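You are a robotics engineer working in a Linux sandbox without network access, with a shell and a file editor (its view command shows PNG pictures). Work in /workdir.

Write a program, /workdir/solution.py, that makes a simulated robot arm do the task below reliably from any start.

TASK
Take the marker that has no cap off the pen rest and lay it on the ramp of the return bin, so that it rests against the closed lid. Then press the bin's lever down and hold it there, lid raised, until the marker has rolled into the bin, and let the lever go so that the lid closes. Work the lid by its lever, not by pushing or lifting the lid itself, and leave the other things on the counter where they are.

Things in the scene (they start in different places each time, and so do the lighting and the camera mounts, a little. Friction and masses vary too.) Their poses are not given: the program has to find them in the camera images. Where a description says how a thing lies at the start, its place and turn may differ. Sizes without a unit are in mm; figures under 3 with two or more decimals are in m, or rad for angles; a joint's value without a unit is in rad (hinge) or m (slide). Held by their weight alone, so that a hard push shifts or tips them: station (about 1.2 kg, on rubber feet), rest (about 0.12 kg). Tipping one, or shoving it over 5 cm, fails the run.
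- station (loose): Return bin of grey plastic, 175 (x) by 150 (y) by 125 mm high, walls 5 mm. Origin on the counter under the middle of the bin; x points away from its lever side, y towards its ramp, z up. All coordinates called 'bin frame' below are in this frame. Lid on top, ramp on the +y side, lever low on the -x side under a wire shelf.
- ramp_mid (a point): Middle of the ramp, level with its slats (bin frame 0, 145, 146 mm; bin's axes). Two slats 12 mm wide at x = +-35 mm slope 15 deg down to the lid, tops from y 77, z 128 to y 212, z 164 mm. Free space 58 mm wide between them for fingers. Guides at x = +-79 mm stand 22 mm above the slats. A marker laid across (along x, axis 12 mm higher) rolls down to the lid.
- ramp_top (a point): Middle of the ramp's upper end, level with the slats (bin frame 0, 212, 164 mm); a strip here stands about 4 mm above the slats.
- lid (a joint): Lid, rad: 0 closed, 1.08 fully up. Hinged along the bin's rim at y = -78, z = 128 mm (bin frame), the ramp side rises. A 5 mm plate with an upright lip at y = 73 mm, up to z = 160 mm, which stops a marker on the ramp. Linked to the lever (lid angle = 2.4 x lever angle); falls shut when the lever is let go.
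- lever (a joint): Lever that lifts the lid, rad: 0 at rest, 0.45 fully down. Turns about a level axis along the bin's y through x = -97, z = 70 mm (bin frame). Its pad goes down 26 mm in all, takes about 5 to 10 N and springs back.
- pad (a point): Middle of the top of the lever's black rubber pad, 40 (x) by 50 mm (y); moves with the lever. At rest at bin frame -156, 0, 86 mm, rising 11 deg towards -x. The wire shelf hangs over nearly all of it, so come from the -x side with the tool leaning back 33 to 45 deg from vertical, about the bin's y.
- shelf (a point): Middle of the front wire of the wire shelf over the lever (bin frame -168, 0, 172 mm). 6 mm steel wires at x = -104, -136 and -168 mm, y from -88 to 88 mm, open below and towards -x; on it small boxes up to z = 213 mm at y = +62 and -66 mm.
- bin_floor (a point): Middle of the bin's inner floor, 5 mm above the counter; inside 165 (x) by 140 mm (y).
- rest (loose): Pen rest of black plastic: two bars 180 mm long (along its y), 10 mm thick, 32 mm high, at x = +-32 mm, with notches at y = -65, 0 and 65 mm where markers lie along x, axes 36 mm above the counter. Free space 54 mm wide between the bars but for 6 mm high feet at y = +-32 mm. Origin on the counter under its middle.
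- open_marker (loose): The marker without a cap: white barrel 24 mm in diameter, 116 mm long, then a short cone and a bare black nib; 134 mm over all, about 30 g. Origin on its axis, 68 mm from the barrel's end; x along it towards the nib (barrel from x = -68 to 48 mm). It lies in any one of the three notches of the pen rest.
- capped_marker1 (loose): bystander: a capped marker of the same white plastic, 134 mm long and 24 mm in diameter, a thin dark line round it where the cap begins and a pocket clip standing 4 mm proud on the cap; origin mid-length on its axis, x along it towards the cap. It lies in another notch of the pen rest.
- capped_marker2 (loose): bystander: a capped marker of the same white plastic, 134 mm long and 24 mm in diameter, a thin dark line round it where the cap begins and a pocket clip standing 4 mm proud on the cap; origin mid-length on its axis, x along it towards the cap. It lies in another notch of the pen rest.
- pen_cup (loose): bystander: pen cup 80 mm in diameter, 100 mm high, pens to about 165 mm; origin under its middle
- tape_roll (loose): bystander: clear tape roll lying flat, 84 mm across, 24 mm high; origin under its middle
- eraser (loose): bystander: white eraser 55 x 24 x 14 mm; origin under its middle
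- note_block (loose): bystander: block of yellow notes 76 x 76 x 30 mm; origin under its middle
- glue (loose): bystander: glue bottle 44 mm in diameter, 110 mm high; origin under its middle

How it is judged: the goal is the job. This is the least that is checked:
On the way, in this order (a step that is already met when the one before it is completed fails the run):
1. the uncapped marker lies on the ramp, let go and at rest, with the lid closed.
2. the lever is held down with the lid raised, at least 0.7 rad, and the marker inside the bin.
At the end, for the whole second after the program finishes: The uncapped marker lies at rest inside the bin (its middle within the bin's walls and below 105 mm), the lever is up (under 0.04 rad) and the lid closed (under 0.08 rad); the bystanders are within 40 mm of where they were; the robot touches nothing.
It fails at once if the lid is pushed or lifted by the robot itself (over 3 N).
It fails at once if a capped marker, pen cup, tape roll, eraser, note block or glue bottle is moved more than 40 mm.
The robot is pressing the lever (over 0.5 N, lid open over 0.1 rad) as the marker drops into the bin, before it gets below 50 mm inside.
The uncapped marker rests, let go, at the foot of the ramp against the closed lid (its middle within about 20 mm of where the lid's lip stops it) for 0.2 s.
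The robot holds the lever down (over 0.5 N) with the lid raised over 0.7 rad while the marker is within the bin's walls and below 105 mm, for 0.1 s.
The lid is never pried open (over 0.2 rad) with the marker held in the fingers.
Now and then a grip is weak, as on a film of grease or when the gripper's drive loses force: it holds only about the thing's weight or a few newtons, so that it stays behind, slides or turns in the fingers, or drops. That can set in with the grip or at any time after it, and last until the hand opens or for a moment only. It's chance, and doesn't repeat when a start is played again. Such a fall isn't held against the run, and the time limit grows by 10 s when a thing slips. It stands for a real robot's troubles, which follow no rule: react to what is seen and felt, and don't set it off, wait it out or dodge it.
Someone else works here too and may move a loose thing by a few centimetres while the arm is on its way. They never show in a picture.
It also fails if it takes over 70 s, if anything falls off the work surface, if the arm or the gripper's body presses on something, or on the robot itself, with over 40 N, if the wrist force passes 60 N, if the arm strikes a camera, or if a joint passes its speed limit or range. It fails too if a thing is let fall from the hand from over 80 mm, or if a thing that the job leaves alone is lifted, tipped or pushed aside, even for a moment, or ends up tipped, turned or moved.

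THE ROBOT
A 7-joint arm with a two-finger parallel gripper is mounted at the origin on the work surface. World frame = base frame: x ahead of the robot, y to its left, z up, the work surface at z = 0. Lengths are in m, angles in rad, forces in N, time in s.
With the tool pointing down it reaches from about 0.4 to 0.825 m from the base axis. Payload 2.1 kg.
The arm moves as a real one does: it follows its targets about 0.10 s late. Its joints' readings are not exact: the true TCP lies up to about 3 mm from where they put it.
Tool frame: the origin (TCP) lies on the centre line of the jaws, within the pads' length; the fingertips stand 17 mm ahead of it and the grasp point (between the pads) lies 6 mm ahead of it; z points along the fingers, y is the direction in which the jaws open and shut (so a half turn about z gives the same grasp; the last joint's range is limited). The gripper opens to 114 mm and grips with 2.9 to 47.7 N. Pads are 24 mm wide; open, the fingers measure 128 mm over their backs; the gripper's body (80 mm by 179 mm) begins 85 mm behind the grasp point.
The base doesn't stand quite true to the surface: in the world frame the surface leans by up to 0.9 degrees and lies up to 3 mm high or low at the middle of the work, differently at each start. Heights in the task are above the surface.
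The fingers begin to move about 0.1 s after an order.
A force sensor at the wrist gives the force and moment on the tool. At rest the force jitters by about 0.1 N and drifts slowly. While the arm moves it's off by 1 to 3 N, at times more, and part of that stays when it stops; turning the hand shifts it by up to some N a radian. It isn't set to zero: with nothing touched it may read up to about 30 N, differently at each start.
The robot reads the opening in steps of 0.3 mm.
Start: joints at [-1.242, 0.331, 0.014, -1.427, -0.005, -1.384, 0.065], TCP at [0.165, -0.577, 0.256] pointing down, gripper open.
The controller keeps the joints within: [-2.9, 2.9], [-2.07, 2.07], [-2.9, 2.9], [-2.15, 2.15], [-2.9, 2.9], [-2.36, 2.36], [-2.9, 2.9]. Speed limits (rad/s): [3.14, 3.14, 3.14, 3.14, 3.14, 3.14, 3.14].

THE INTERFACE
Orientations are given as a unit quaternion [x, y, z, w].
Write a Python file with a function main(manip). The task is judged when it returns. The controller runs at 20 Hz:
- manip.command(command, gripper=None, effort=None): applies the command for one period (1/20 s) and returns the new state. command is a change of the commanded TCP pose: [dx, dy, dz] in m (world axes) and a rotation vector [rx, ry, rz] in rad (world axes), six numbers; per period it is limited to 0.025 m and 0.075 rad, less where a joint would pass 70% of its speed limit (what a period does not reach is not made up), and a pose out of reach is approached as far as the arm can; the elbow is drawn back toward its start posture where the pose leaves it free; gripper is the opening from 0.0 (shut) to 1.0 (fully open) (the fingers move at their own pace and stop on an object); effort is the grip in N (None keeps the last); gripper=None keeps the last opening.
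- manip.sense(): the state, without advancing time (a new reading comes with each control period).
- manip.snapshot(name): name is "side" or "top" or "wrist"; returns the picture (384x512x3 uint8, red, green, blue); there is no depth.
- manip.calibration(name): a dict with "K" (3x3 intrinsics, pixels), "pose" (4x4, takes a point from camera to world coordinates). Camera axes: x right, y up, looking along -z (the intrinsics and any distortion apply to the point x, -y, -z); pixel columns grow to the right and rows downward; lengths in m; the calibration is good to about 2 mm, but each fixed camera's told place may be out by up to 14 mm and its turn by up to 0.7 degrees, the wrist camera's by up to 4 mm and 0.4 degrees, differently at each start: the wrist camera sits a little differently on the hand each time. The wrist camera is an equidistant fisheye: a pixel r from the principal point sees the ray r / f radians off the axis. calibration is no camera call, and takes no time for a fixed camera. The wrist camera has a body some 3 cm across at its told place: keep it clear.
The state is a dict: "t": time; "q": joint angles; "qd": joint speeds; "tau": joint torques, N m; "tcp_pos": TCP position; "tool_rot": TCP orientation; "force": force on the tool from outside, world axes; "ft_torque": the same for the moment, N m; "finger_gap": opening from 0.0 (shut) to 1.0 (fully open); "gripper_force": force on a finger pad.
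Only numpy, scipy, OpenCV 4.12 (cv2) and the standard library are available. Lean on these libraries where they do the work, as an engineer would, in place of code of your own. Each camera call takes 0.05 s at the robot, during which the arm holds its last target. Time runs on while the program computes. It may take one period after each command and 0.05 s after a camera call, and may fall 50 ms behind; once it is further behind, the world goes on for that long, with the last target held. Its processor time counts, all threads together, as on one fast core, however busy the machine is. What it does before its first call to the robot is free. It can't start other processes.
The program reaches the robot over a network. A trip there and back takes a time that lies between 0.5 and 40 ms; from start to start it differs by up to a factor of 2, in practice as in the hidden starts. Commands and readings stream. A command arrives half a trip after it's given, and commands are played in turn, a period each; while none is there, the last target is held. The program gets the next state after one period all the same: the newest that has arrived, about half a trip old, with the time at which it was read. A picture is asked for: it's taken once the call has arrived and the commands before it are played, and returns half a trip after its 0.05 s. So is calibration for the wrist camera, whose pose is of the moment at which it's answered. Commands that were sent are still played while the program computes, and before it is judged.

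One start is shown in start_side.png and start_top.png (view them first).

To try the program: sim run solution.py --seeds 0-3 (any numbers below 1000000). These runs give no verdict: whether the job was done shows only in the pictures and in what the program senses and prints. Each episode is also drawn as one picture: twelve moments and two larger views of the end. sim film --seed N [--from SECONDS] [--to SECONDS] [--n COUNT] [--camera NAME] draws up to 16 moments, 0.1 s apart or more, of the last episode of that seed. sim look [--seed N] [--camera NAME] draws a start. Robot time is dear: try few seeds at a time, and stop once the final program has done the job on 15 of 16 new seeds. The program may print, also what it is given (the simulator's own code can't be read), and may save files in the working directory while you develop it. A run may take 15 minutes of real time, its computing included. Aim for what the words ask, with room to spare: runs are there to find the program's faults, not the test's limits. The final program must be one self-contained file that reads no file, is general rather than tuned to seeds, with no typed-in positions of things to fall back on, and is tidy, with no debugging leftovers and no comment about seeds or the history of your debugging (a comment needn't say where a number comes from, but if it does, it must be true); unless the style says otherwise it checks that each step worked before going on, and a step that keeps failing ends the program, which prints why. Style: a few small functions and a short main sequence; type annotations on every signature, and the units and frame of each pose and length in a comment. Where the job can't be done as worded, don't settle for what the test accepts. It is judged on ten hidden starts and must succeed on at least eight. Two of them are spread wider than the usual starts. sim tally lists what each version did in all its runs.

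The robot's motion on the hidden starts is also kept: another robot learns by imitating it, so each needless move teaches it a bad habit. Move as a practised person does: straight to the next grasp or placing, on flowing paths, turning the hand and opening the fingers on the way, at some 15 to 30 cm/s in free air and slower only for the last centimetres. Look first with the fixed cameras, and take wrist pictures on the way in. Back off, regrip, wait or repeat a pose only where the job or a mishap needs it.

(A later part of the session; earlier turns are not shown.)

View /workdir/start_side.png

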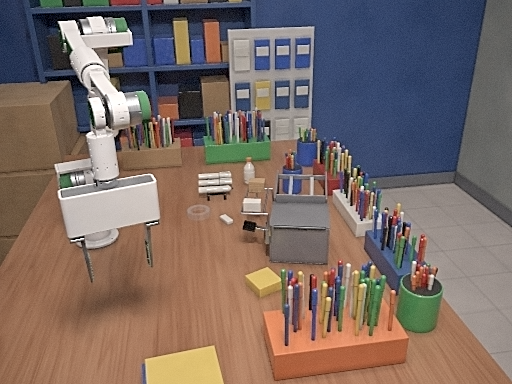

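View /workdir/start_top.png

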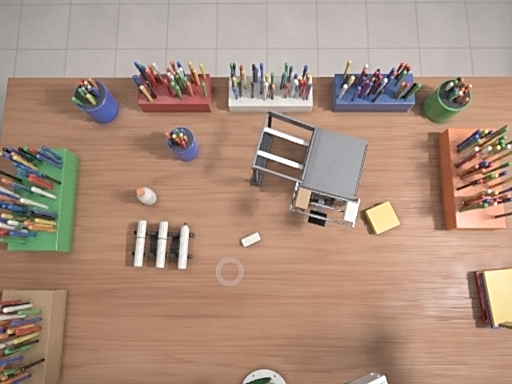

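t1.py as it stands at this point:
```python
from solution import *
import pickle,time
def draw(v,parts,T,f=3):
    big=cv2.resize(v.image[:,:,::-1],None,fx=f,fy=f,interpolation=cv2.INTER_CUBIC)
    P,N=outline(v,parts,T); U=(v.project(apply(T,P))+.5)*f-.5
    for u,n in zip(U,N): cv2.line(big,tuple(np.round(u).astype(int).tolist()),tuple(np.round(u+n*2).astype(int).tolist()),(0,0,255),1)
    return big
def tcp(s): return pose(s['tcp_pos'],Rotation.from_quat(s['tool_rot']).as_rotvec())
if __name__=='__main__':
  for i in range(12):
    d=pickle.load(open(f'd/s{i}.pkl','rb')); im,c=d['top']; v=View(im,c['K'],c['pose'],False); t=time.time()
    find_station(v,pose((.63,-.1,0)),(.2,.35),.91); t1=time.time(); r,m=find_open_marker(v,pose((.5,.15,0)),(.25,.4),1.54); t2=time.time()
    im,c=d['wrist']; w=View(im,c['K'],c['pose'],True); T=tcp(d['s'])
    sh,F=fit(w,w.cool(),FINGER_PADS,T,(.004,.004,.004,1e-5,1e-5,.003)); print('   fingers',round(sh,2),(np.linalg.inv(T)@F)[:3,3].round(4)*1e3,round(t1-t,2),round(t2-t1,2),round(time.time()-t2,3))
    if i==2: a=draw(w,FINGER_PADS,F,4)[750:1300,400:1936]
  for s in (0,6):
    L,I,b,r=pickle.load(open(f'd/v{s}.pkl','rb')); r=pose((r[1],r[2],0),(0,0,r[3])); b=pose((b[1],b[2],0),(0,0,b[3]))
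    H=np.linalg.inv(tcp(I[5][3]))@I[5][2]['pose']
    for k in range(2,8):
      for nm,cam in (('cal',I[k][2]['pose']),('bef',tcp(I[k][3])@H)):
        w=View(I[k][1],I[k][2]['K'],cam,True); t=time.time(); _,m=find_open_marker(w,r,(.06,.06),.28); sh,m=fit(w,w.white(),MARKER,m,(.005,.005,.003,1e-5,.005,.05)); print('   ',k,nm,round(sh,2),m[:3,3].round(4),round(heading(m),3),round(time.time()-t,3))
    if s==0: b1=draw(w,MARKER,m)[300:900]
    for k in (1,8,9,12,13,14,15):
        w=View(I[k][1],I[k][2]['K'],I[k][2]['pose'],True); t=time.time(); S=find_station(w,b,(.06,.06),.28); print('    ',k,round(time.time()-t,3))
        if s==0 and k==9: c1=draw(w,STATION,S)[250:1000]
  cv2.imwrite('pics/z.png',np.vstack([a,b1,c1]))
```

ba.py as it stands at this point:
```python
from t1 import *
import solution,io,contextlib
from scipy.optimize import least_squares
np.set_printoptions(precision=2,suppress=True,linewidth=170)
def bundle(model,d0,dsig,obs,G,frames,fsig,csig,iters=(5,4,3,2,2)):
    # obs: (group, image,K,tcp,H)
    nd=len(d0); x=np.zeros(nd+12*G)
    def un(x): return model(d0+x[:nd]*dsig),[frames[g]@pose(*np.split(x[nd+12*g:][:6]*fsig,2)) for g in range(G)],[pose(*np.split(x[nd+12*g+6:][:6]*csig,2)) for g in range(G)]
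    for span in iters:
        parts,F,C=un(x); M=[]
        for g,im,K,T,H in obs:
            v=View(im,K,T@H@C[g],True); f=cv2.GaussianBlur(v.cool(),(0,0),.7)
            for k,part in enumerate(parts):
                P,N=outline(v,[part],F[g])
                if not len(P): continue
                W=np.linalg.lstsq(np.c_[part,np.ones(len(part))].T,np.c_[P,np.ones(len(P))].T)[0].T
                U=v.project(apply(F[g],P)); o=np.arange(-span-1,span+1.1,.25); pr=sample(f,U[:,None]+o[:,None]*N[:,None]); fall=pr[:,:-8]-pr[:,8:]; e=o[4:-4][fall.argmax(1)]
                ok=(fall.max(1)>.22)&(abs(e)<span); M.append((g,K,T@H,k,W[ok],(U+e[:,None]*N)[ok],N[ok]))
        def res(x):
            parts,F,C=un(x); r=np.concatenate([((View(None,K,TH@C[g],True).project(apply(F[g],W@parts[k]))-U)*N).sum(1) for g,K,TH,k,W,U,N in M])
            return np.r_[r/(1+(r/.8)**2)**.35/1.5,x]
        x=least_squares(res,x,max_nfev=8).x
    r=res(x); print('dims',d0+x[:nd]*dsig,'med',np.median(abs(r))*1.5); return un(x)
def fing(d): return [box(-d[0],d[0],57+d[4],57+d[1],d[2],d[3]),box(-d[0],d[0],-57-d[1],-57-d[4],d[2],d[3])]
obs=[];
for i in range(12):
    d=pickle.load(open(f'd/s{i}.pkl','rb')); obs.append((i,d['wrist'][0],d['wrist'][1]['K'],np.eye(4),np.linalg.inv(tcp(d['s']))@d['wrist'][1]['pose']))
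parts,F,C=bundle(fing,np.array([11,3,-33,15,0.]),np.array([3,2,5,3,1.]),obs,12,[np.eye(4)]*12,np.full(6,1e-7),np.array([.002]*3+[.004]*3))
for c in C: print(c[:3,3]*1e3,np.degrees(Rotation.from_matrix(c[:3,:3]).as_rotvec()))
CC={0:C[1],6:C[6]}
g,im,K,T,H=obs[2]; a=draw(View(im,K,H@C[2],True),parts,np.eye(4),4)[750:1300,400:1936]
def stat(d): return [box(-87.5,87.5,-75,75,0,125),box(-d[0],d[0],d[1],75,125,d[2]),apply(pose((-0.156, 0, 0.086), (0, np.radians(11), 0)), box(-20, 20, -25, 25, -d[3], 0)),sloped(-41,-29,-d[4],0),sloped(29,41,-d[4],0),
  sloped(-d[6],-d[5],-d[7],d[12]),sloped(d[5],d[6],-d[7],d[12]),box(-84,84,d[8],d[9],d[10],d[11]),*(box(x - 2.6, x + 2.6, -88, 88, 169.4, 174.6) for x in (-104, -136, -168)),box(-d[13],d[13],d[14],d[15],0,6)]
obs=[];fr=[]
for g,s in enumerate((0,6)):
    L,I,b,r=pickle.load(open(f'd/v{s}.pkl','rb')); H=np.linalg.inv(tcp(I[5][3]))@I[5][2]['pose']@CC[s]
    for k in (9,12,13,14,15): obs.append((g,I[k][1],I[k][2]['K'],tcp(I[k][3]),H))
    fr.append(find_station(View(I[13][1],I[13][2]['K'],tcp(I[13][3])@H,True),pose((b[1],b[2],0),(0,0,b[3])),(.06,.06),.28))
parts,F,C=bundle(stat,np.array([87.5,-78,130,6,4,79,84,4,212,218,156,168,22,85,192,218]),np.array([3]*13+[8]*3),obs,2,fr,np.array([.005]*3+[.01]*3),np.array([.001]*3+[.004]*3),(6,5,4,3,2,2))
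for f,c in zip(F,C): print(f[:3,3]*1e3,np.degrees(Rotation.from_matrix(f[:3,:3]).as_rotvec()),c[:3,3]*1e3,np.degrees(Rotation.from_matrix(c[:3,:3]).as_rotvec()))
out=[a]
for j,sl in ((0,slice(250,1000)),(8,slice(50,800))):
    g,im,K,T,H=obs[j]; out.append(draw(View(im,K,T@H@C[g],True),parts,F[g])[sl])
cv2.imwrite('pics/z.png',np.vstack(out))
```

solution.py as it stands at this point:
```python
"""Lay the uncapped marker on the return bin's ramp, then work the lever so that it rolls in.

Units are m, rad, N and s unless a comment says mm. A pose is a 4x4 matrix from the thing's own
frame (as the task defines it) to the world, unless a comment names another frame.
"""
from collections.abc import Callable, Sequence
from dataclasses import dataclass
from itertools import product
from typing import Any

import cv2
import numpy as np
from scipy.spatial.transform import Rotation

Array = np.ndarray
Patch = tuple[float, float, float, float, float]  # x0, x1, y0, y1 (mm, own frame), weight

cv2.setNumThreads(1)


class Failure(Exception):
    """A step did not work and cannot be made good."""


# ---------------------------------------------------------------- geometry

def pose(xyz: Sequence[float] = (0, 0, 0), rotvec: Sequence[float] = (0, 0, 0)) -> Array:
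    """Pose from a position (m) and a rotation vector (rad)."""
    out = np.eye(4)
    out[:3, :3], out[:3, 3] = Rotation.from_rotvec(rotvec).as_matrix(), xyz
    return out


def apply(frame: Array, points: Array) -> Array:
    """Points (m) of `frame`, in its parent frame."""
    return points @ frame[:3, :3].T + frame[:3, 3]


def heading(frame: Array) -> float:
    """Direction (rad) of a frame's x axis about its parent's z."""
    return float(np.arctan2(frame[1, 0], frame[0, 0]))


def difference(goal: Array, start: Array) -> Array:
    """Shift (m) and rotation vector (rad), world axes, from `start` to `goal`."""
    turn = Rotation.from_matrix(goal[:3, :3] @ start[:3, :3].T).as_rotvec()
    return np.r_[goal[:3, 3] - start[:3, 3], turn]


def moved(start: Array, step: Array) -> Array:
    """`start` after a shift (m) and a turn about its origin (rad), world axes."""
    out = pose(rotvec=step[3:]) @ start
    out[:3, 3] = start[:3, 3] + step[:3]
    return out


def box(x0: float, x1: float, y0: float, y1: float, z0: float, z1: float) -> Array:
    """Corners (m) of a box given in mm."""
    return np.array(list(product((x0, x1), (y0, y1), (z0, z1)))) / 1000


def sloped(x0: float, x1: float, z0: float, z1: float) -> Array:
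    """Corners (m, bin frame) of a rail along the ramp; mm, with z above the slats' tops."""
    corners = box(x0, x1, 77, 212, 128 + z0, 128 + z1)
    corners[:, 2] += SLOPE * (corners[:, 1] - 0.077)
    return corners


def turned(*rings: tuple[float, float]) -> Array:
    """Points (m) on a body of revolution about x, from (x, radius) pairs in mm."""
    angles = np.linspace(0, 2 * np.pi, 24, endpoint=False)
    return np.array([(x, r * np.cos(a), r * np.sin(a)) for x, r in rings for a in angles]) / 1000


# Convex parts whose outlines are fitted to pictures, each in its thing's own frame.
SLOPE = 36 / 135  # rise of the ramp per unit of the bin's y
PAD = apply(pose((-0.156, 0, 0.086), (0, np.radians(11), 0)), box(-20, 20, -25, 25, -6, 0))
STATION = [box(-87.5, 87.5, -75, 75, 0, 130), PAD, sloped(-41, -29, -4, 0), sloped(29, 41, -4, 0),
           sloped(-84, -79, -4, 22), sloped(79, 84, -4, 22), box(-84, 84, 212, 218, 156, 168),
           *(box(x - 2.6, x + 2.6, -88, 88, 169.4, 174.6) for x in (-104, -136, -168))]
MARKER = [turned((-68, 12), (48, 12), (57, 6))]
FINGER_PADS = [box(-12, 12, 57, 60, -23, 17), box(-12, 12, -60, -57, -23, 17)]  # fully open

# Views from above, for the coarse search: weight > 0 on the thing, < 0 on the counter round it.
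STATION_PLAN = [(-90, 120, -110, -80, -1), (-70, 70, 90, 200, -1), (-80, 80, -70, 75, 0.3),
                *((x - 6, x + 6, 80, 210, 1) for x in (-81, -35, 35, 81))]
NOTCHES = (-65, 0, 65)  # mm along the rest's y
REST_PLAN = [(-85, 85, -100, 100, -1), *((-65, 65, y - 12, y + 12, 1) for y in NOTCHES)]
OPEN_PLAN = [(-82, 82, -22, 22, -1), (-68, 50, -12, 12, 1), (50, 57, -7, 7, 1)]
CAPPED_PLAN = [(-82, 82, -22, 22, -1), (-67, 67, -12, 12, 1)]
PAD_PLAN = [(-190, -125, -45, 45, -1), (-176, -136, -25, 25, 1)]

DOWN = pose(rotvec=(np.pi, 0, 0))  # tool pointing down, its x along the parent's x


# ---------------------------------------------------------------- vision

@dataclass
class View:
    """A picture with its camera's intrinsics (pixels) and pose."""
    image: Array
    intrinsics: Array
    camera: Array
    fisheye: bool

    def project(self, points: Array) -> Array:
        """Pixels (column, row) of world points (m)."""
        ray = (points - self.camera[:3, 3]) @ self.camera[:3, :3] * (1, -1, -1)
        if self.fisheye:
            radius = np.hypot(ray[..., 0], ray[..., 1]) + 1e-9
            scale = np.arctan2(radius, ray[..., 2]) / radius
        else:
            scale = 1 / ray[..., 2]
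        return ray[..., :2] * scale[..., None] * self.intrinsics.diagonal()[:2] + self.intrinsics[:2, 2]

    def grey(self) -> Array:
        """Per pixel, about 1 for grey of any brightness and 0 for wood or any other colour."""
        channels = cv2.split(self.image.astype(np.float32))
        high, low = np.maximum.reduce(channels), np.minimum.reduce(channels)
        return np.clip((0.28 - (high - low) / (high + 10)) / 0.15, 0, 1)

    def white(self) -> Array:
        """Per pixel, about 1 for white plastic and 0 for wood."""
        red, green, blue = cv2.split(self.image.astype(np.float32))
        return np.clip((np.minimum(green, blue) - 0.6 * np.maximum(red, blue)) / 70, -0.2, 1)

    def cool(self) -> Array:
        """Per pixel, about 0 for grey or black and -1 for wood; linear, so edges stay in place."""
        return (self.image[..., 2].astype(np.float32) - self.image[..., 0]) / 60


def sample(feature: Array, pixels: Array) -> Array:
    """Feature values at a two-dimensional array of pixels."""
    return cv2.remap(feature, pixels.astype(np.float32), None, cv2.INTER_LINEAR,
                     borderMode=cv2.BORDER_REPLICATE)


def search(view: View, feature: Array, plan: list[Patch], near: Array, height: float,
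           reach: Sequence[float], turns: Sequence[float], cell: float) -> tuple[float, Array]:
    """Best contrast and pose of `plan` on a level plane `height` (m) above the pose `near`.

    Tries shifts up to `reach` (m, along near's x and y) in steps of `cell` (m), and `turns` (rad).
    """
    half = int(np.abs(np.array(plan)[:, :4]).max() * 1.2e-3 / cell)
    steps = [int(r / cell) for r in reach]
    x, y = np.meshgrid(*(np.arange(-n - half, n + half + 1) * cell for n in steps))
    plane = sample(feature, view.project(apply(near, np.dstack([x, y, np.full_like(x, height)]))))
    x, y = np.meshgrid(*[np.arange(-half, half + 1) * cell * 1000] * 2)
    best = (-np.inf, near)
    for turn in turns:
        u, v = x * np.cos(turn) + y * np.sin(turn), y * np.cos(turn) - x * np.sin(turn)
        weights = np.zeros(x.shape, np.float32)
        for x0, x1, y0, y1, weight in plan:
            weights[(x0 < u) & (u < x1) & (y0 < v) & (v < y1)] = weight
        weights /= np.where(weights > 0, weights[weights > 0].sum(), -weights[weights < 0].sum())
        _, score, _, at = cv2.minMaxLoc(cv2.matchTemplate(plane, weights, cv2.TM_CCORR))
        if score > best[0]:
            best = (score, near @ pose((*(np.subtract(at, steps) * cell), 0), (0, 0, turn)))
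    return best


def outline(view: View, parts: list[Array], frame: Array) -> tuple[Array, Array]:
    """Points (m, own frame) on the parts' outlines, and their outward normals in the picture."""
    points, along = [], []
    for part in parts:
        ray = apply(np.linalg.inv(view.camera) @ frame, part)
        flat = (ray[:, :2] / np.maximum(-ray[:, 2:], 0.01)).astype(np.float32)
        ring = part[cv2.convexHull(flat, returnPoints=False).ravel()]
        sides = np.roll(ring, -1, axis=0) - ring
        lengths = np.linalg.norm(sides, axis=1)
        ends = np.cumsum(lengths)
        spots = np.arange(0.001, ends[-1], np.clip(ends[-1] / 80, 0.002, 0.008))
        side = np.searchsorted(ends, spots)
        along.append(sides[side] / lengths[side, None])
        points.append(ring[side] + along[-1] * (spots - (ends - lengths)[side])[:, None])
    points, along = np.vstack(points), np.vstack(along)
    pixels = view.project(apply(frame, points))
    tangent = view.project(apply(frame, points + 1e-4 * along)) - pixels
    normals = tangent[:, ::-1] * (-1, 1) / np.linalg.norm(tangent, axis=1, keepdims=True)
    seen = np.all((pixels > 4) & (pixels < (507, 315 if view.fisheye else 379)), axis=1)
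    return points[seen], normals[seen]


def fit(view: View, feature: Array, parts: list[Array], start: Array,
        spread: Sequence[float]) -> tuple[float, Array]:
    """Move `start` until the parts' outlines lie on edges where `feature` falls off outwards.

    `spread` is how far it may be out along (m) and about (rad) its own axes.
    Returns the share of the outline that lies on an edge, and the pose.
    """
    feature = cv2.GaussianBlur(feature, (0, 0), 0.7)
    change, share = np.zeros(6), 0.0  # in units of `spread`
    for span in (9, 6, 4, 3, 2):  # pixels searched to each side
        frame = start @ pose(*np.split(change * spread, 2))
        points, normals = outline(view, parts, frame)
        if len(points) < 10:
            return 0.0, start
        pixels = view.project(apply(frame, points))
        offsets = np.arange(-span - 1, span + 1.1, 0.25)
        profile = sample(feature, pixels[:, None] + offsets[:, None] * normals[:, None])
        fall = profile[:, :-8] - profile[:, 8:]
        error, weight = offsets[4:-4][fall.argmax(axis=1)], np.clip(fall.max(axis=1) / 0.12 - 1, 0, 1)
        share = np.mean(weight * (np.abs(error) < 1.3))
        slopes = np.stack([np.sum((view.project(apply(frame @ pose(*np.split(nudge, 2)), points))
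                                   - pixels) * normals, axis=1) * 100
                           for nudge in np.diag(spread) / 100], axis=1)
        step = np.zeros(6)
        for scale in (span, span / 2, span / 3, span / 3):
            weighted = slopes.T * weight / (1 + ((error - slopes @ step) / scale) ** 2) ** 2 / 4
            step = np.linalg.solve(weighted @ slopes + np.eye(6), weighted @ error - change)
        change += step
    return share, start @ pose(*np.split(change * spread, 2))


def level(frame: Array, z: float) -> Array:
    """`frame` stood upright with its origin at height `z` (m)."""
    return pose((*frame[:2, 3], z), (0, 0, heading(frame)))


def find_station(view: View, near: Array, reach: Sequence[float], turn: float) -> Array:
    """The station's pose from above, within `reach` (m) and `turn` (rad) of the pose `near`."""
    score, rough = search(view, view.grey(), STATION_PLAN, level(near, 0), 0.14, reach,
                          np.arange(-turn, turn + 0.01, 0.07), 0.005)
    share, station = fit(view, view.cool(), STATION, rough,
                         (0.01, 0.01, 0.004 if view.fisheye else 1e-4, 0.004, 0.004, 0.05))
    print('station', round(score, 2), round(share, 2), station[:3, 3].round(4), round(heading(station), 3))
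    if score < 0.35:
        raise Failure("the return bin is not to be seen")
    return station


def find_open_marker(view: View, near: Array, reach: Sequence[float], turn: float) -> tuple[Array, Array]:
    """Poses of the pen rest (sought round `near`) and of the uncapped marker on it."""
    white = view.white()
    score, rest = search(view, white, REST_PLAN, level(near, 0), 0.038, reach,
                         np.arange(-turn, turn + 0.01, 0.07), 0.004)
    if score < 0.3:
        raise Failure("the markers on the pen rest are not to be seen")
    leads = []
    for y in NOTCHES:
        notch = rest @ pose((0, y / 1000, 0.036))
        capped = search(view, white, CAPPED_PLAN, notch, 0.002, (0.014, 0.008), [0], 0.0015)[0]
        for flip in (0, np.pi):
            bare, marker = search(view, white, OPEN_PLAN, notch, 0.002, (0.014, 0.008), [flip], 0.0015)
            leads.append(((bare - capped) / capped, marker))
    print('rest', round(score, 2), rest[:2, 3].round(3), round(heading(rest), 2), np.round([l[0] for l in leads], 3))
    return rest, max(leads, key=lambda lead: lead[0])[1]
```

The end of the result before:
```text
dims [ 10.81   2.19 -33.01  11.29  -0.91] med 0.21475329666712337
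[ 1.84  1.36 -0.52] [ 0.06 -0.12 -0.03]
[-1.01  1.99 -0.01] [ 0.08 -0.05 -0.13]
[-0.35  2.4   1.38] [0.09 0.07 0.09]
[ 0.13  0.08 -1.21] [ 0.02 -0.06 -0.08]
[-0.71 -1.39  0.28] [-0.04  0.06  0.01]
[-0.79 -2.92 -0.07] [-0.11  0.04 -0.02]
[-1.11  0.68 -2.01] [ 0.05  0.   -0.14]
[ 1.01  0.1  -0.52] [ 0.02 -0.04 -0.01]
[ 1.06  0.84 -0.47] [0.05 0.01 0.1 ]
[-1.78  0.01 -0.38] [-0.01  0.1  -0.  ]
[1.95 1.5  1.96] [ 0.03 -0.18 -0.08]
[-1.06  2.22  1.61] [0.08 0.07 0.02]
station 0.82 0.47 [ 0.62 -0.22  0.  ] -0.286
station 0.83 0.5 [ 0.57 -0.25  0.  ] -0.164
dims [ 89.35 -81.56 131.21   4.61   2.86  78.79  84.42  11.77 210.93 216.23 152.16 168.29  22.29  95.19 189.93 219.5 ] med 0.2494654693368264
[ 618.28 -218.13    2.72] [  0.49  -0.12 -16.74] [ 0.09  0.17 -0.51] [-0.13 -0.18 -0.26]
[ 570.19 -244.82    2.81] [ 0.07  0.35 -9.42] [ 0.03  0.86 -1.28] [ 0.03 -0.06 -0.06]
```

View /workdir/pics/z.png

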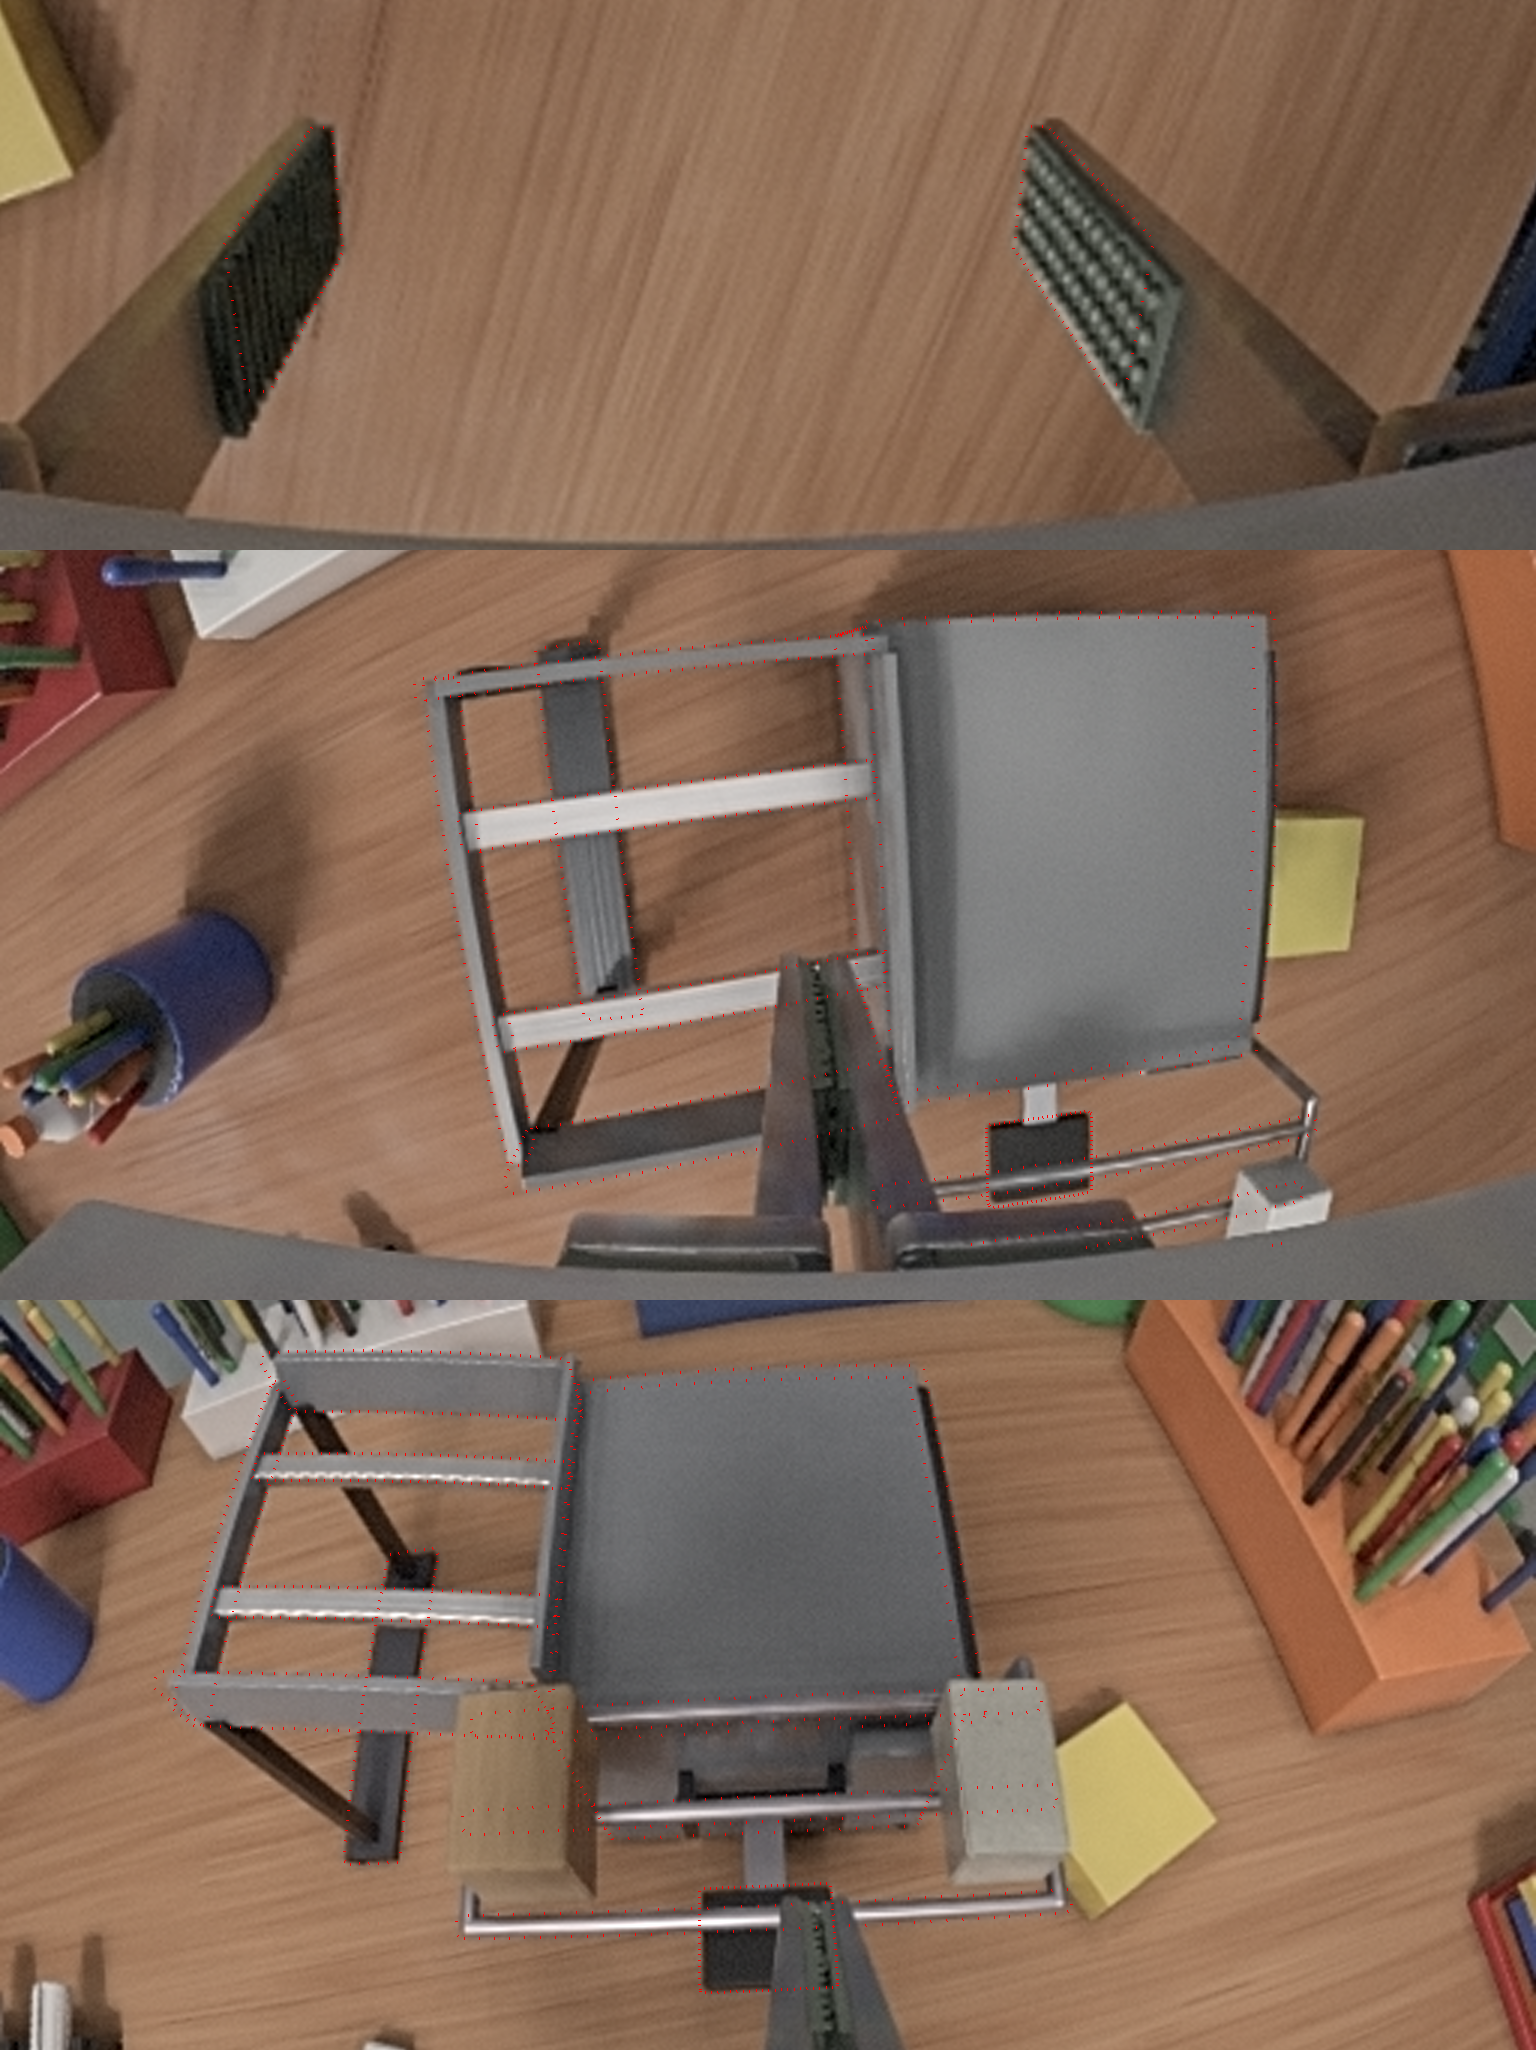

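```bash
cd /workdir; sed -i 's/np.array(\[11,3,-33,15,0.\]),np.array(\[3,2,5,3,1.\])/np.array([11,3,-42,13,0.]),np.array([3,2,5,3,1.])/' ba.py; OMP_NUM_THREADS=1 python3 ba.py | head -13
python3 - <<'E'
s=open('solution.py').read()
a=s.index('STATION = ['); b=s.index('MARKER = [')
s=s[:a]+'''STATION = [box(-87.5, 87.5, -75, 75, 0, 125), box(-89, 89, -81.5, 75, 125, 131), PAD,
           sloped(-41, -29, -3, 0), sloped(29, 41, -3, 0),  # slats
           sloped(-84, -79, -12, 22), sloped(79, 84, -12, 22),  # guides
           box(-84, 84, 211, 216, 152, 168), box(-95, 95, 190, 220, 0, 6),  # top strip, foot
           *(box(x - 2.6, x + 2.6, -88, 88, 169.4, 174.6) for x in (-104, -136, -168))]  # shelf
'''+s[b:]
s=s.replace('-25, 25, -6, 0))','-25, 25, -5, 0))')
s=s.replace("box(-12, 12, 57, 60, -23, 17), box(-12, 12, -60, -57, -23, 17)","box(-10.8, 10.8, 56, 59, -40, 11), box(-10.8, 10.8, -59, -56, -40, 11)")
s=s.replace("CAPPED_PLAN = [(-82, 82, -22, 22, -1), (-67, 67, -12, 12, 1)]","CAPPED_PLAN = [(-82, 82, -22, 22, -1), (-67, 67, -12, 12, 1)]")
s=s.replace('''    fisheye: bool

''','''    fisheye: bool
    hidden: Array  # mask of the pixels that the gripper covers

''')
a=s.index('def search('); b=s.index('def outline(')
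s=s[:a]+'''def search(view: View, feature: Array, plan: list[Patch], near: Array, height: float,
           reach: Sequence[float], turns: Sequence[float], cell: float) -> tuple[float, Array]:
    """Best contrast and pose of `plan` on a plane `height` (m) above the pose `near`.

    Tries shifts up to `reach` (m, along near's x and y) in steps of `cell` (m), and `turns` (rad).
    """
    size = np.abs(np.array(plan)[:, :4]).reshape(-1, 2, 2).max(axis=(0, 2)) / 1000 / cell
    half = np.max([size * abs(np.cos(t)) + size[::-1] * abs(np.sin(t)) for t in turns], axis=0)
    half, steps = half.astype(int) + 1, (np.array(reach) / cell).astype(int)
    x, y = np.meshgrid(*(np.arange(-n, n + 1) * cell for n in half + steps))
    pixels = view.project(apply(near, np.dstack([x, y, np.full_like(x, height)])))
    plane = sample(np.where(view.hidden, np.float32(0.45), feature), pixels)
    x, y = (np.arange(-n, n + 1) * cell * 1000 for n in half)
    upright = np.zeros((len(y), len(x)), np.float32)
    for x0, x1, y0, y1, weight in plan:
        upright[np.ix_((y0 < y) & (y < y1), (x0 < x) & (x < x1))] = weight
    upright /= np.where(upright > 0, upright[upright > 0].sum(), -upright[upright < 0].sum())
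    found = []
    for turn in turns:
        warp = cv2.getRotationMatrix2D(half.tolist(), -np.degrees(turn), 1)
        weights = cv2.warpAffine(upright, warp, upright.shape[::-1])
        _, score, _, at = cv2.minMaxLoc(cv2.matchTemplate(plane, weights, cv2.TM_CCORR))
        found.append((score, at, turn))
    score, at, turn = max(found)
    return score, near @ pose((*((at - steps) * cell), 0), (0, 0, turn))


'''+s[b:]
s=s.replace('''    seen = np.all((pixels > 4) & (pixels < (507, 315 if view.fisheye else 379)), axis=1)
''','''    seen = np.all((pixels > 4) & (pixels < np.subtract(view.hidden.shape[::-1], 5)), axis=1)
    seen[seen] = ~view.hidden[tuple(pixels[seen].astype(int).T[::-1])]
''')
s=s.replace('''def sample(''','''def gripper_mask(view: View, tcp: Array, gap: float) -> Array:
    """Pixels of a wrist picture that the gripper covers, its fingers `gap` (m) apart."""
    mask = np.zeros(view.image.shape[:2], np.uint8)
    inner = gap * 500  # mm from the centre line to a pad
    for side in (-1, 1):
        for part in (box(-14, 14, side * (inner - 1), side * (inner + 10), -85, 18),
                     box(-22, 22, side * inner, side * (inner + 35), -95, -85)):
            cv2.fillConvexPoly(mask, cv2.convexHull(view.project(apply(tcp, part)).astype(np.int32)), 1)
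    columns, rows = np.arange(mask.shape[1]), np.arange(mask.shape[0])[:, None]
    return (mask > 0) | (rows > 318 - 0.0005 * (columns - 265) ** 2)  # the body fills the bottom


def sample(''')
open('solution.py','w').write(s)
t=open('t1.py').read()
t=t.replace("if __name__","""def mk(im,K,cam,fish,s=None):
    v=View(im,K,cam,fish,np.zeros(im.shape[:2],bool))
    if s: v.hidden=gripper_mask(v,tcp(s),s['finger_gap']*.114)
    return v
if __name__""").replace("View(im,c","mk(im,c").replace("View(I[k][1],I[k][2]['K'],cam,True)","mk(I[k][1],I[k][2]['K'],cam,True,I[k][3])").replace("(('cal',I[k][2]['pose']),('bef',tcp(I[k][3])@H))","(('bef',tcp(I[k][3])@H),)").replace("View(I[k][1],I[k][2]['K'],I[k][2]['pose'],True)","mk(I[k][1],I[k][2]['K'],tcp(I[k][3])@H,True,I[k][3])")
t=t.replace("b1=draw(w,MARKER,m)","w.image=w.image//np.where(w.hidden,2,1).astype(np.uint8)[...,None]; b1=draw(w,MARKER,m)").replace("[300:900]","[300:1100]")
open('t1.py','w').write(t)
E
OMP_NUM_THREADS=1 python3 t1.py
```

View /workdir/pics/z.png

```text
dims [ 10.78   2.1  -45.22  11.14  -0.98] med 0.2138421073212532
[ 1.81  1.27 -0.46] [ 0.05 -0.12 -0.04]
[-1.02  1.84 -0.19] [ 0.08 -0.05 -0.14]
[-0.35  2.42  1.31] [0.06 0.07 0.12]
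[ 0.11  0.   -1.38] [ 0.03 -0.06 -0.08]
[-0.56 -1.51  0.68] [-0.04  0.07  0.03]
[-0.72 -3.04  0.44] [-0.12  0.03 -0.03]
[-1.1   0.55 -2.23] [ 0.07  0.   -0.15]
[ 0.98  0.06 -0.59] [ 0.03 -0.06 -0.04]
[ 1.18  0.72 -0.49] [0.05 0.03 0.09]
[-1.76  0.06 -0.61] [-0.01  0.1  -0.  ]
[1.92 1.44 2.03] [ 0.02 -0.19 -0.07]
[-0.92  2.14  1.6 ] [0.07 0.1  0.02]
station 0.89 0.54 [ 0.6849 -0.0366 -0.    ] 0.034
rest 0.76 [0.48  0.378] 0.0 [-0.017 -0.029  0.051  0.044 -0.027 -0.036]
   fingers 0.66 [-1.3 -2.2 -0.6] 0.09 0.13 0.016
station 0.88 0.53 [ 0.6261 -0.2205  0.    ] -0.308
rest 0.72 [0.448 0.302] 0.14 [-0.02  -0.051  0.058  0.013 -0.011 -0.051]
   fingers 0.7 [-2.   1.  -0.6] 0.09 0.14 0.016
station 0.81 0.51 [ 0.6506 -0.1601  0.    ] -0.273
rest 0.74 [0.476 0.346] -0.21 [ 0.038  0.037 -0.031 -0.034 -0.041 -0.032]
   fingers 0.79 [-2.8  0.4  0.7] 0.09 0.14 0.017
station 0.82 0.45 [ 0.6697 -0.1619  0.    ] -0.098
rest 0.61 [0.472 0.326] -0.14 [ 0.023  0.045 -0.053 -0.021 -0.058 -0.002]
   fingers 0.73 [ 0.3 -0.2 -1.3] 0.09 0.14 0.016
station 0.84 0.53 [ 0.627  -0.2449 -0.    ] -0.284
rest 0.73 [0.424 0.21 ] -0.14 [-0.03  -0.04  -0.04  -0.042  0.049  0.045]
   fingers 0.52 [1.  0.5 2. ] 0.09 0.14 0.016
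station 0.85 0.53 [ 0.5951 -0.1068 -0.    ] -0.211
rest 0.59 [0.368 0.322] -0.21 [-0.    -0.042 -0.011 -0.04   0.062  0.017]
   fingers 0.62 [3.2 0.8 1.4] 0.09 0.14 0.016
station 0.89 0.49 [ 0.5694 -0.2499  0.    ] -0.162
rest 0.74 [0.396 0.242] -0.07 [-0.037 -0.047 -0.035 -0.042  0.047  0.036]
   fingers 0.58 [-0.1  1.2 -2.2] 0.08 0.11 0.011
station 0.79 0.42 [ 0.6673 -0.1299  0.    ] -0.221
rest 0.69 [0.456 0.322] 0.21 [ 0.026  0.038 -0.054 -0.045 -0.046 -0.051]
   fingers 0.69 [ 0.  -1.1 -0.6] 0.07 0.1 0.014
station 0.86 0.49 [ 0.6458 -0.0692  0.    ] -0.03
rest 0.74 [0.484 0.338] -0.07 [-0.043 -0.039 -0.043 -0.032  0.047  0.04 ]
   fingers 0.73 [-0.7 -1.2 -0.9] 0.07 0.11 0.013
station 0.86 0.49 [ 0.6042 -0.1218  0.    ] -0.035
rest 0.64 [0.408 0.394] 0.21 [-0.019 -0.032  0.062  0.043 -0.011 -0.033]
   fingers 0.58 [ 0.3  1.9 -0.8] 0.07 0.11 0.021
station 0.88 0.52 [ 0.6323 -0.2821 -0.    ] -0.256
rest 0.71 [0.424 0.19 ] 0.21 [ 0.055  0.034 -0.03  -0.032 -0.034 -0.04 ]
   fingers 0.77 [-2.  -2.5  1.7] 0.09 0.11 0.017
station 0.84 0.55 [ 0.5802 -0.1762  0.    ] -0.289
rest 0.77 [0.384 0.314] -0.21 [-0.02  -0.042  0.062  0.036 -0.026 -0.038]
   fingers 0.69 [-2.7  1.2  1.2] 0.07 0.11 0.014
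rest 0.6 [0.431 0.305] 0.17 [-0.014 -0.06   0.063 -0.013 -0.013 -0.065]
    2 bef 0.61 [0.4346 0.3021 0.0358] 0.165 0.109
rest 0.68 [0.435 0.302] 0.17 [-0.037 -0.051  0.135  0.022 -0.01  -0.062]
    3 bef 0.96 [0.4377 0.3002 0.0363] 0.158 0.11
rest 0.71 [0.432 0.297] 0.17 [-0.037 -0.053  0.013  0.005  0.022 -0.041]
    4 bef 0.86 [0.4343 0.3662 0.0361] 0.16 0.113
rest 0.68 [0.436 0.298] 0.17 [ 0.046 -0.021  0.007 -0.004  0.104  0.012]
    5 bef 0.9 [0.4351 0.365  0.0364] 0.163 0.11
rest 0.63 [0.436 0.298] 0.17 [ 0.08  -0.003  0.003 -0.009  0.118  0.013]
    6 bef 0.93 [0.4352 0.3652 0.0364] 0.159 0.107
rest 0.57 [0.436 0.298] 0.17 [ 0.098 -0.015 -0.014 -0.026  0.124  0.018]
    7 bef 0.9 [0.4346 0.3654 0.0365] 0.158 0.107
station 0.68 0.52 [ 0.6177 -0.2165  0.0047] -0.287
     1 0.092
station 0.42 0.49 [ 0.6189 -0.2179  0.0032] -0.287
     8 0.096
station 0.69 0.62 [ 0.6175 -0.2176  0.0039] -0.283
     9 0.112
station 0.64 0.62 [ 0.6174 -0.2177  0.0042] -0.283
     12 0.092
station 0.78 0.58 [ 0.6171 -0.217   0.0037] -0.285
     13 0.098
station 0.72 0.41 [ 0.6165 -0.2163  0.004 ] -0.287
     14 0.104
station 0.72 0.41 [ 0.6166 -0.2164  0.0036] -0.286
     15 0.126
rest 0.72 [0.4   0.252] -0.03 [ 0.129  0.013 -0.023 -0.04   0.021 -0.032]
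    2 bef 0.94 [0.4077 0.1826 0.036 ] -0.058 0.105
rest 0.71 [0.4   0.248] -0.03 [-0.02  -0.052  0.087  0.012  0.012 -0.   ]
    3 bef 0.93 [0.4134 0.2461 0.036 ] -0.058 0.104
rest 0.7 [0.396 0.248] -0.03 [-0.032 -0.035 -0.029 -0.045  0.037 -0.032]
    4 bef 0.89 [0.4078 0.3129 0.0359] -0.063 0.102
rest 0.69 [0.404 0.244] -0.03 [ 0.041 -0.034 -0.022 -0.051  0.133  0.01 ]
    5 bef 1.0 [0.4101 0.3118 0.0359] -0.062 0.099
rest 0.66 [0.404 0.244] -0.03 [ 0.076 -0.016 -0.016 -0.053  0.131  0.008]
    6 bef 1.0 [0.4097 0.312  0.0359] -0.059 0.099
rest 0.62 [0.404 0.244] -0.03 [ 0.114  0.003 -0.003 -0.05   0.121  0.003]
    7 bef 0.98 [0.4099 0.3126 0.0361] -0.061 0.1
station 0.77 0.63 [ 0.57   -0.2443  0.0065] -0.162
     1 0.086
station 0.5 0.45 [ 0.5714 -0.2448  0.0063] -0.161
     8 0.084
station 0.7 0.57 [ 0.5701 -0.2455  0.0073] -0.162
     9 0.084
station 0.67 0.59 [ 0.5702 -0.2455  0.007 ] -0.163
     12 0.079
station 0.81 0.59 [ 0.5689 -0.245   0.0061] -0.162
     13 0.085
station 0.78 0.44 [ 0.568  -0.2451  0.0053] -0.158
     14 0.086
station 0.78 0.4 [ 0.5678 -0.2452  0.0052] -0.16
     15 0.089
```

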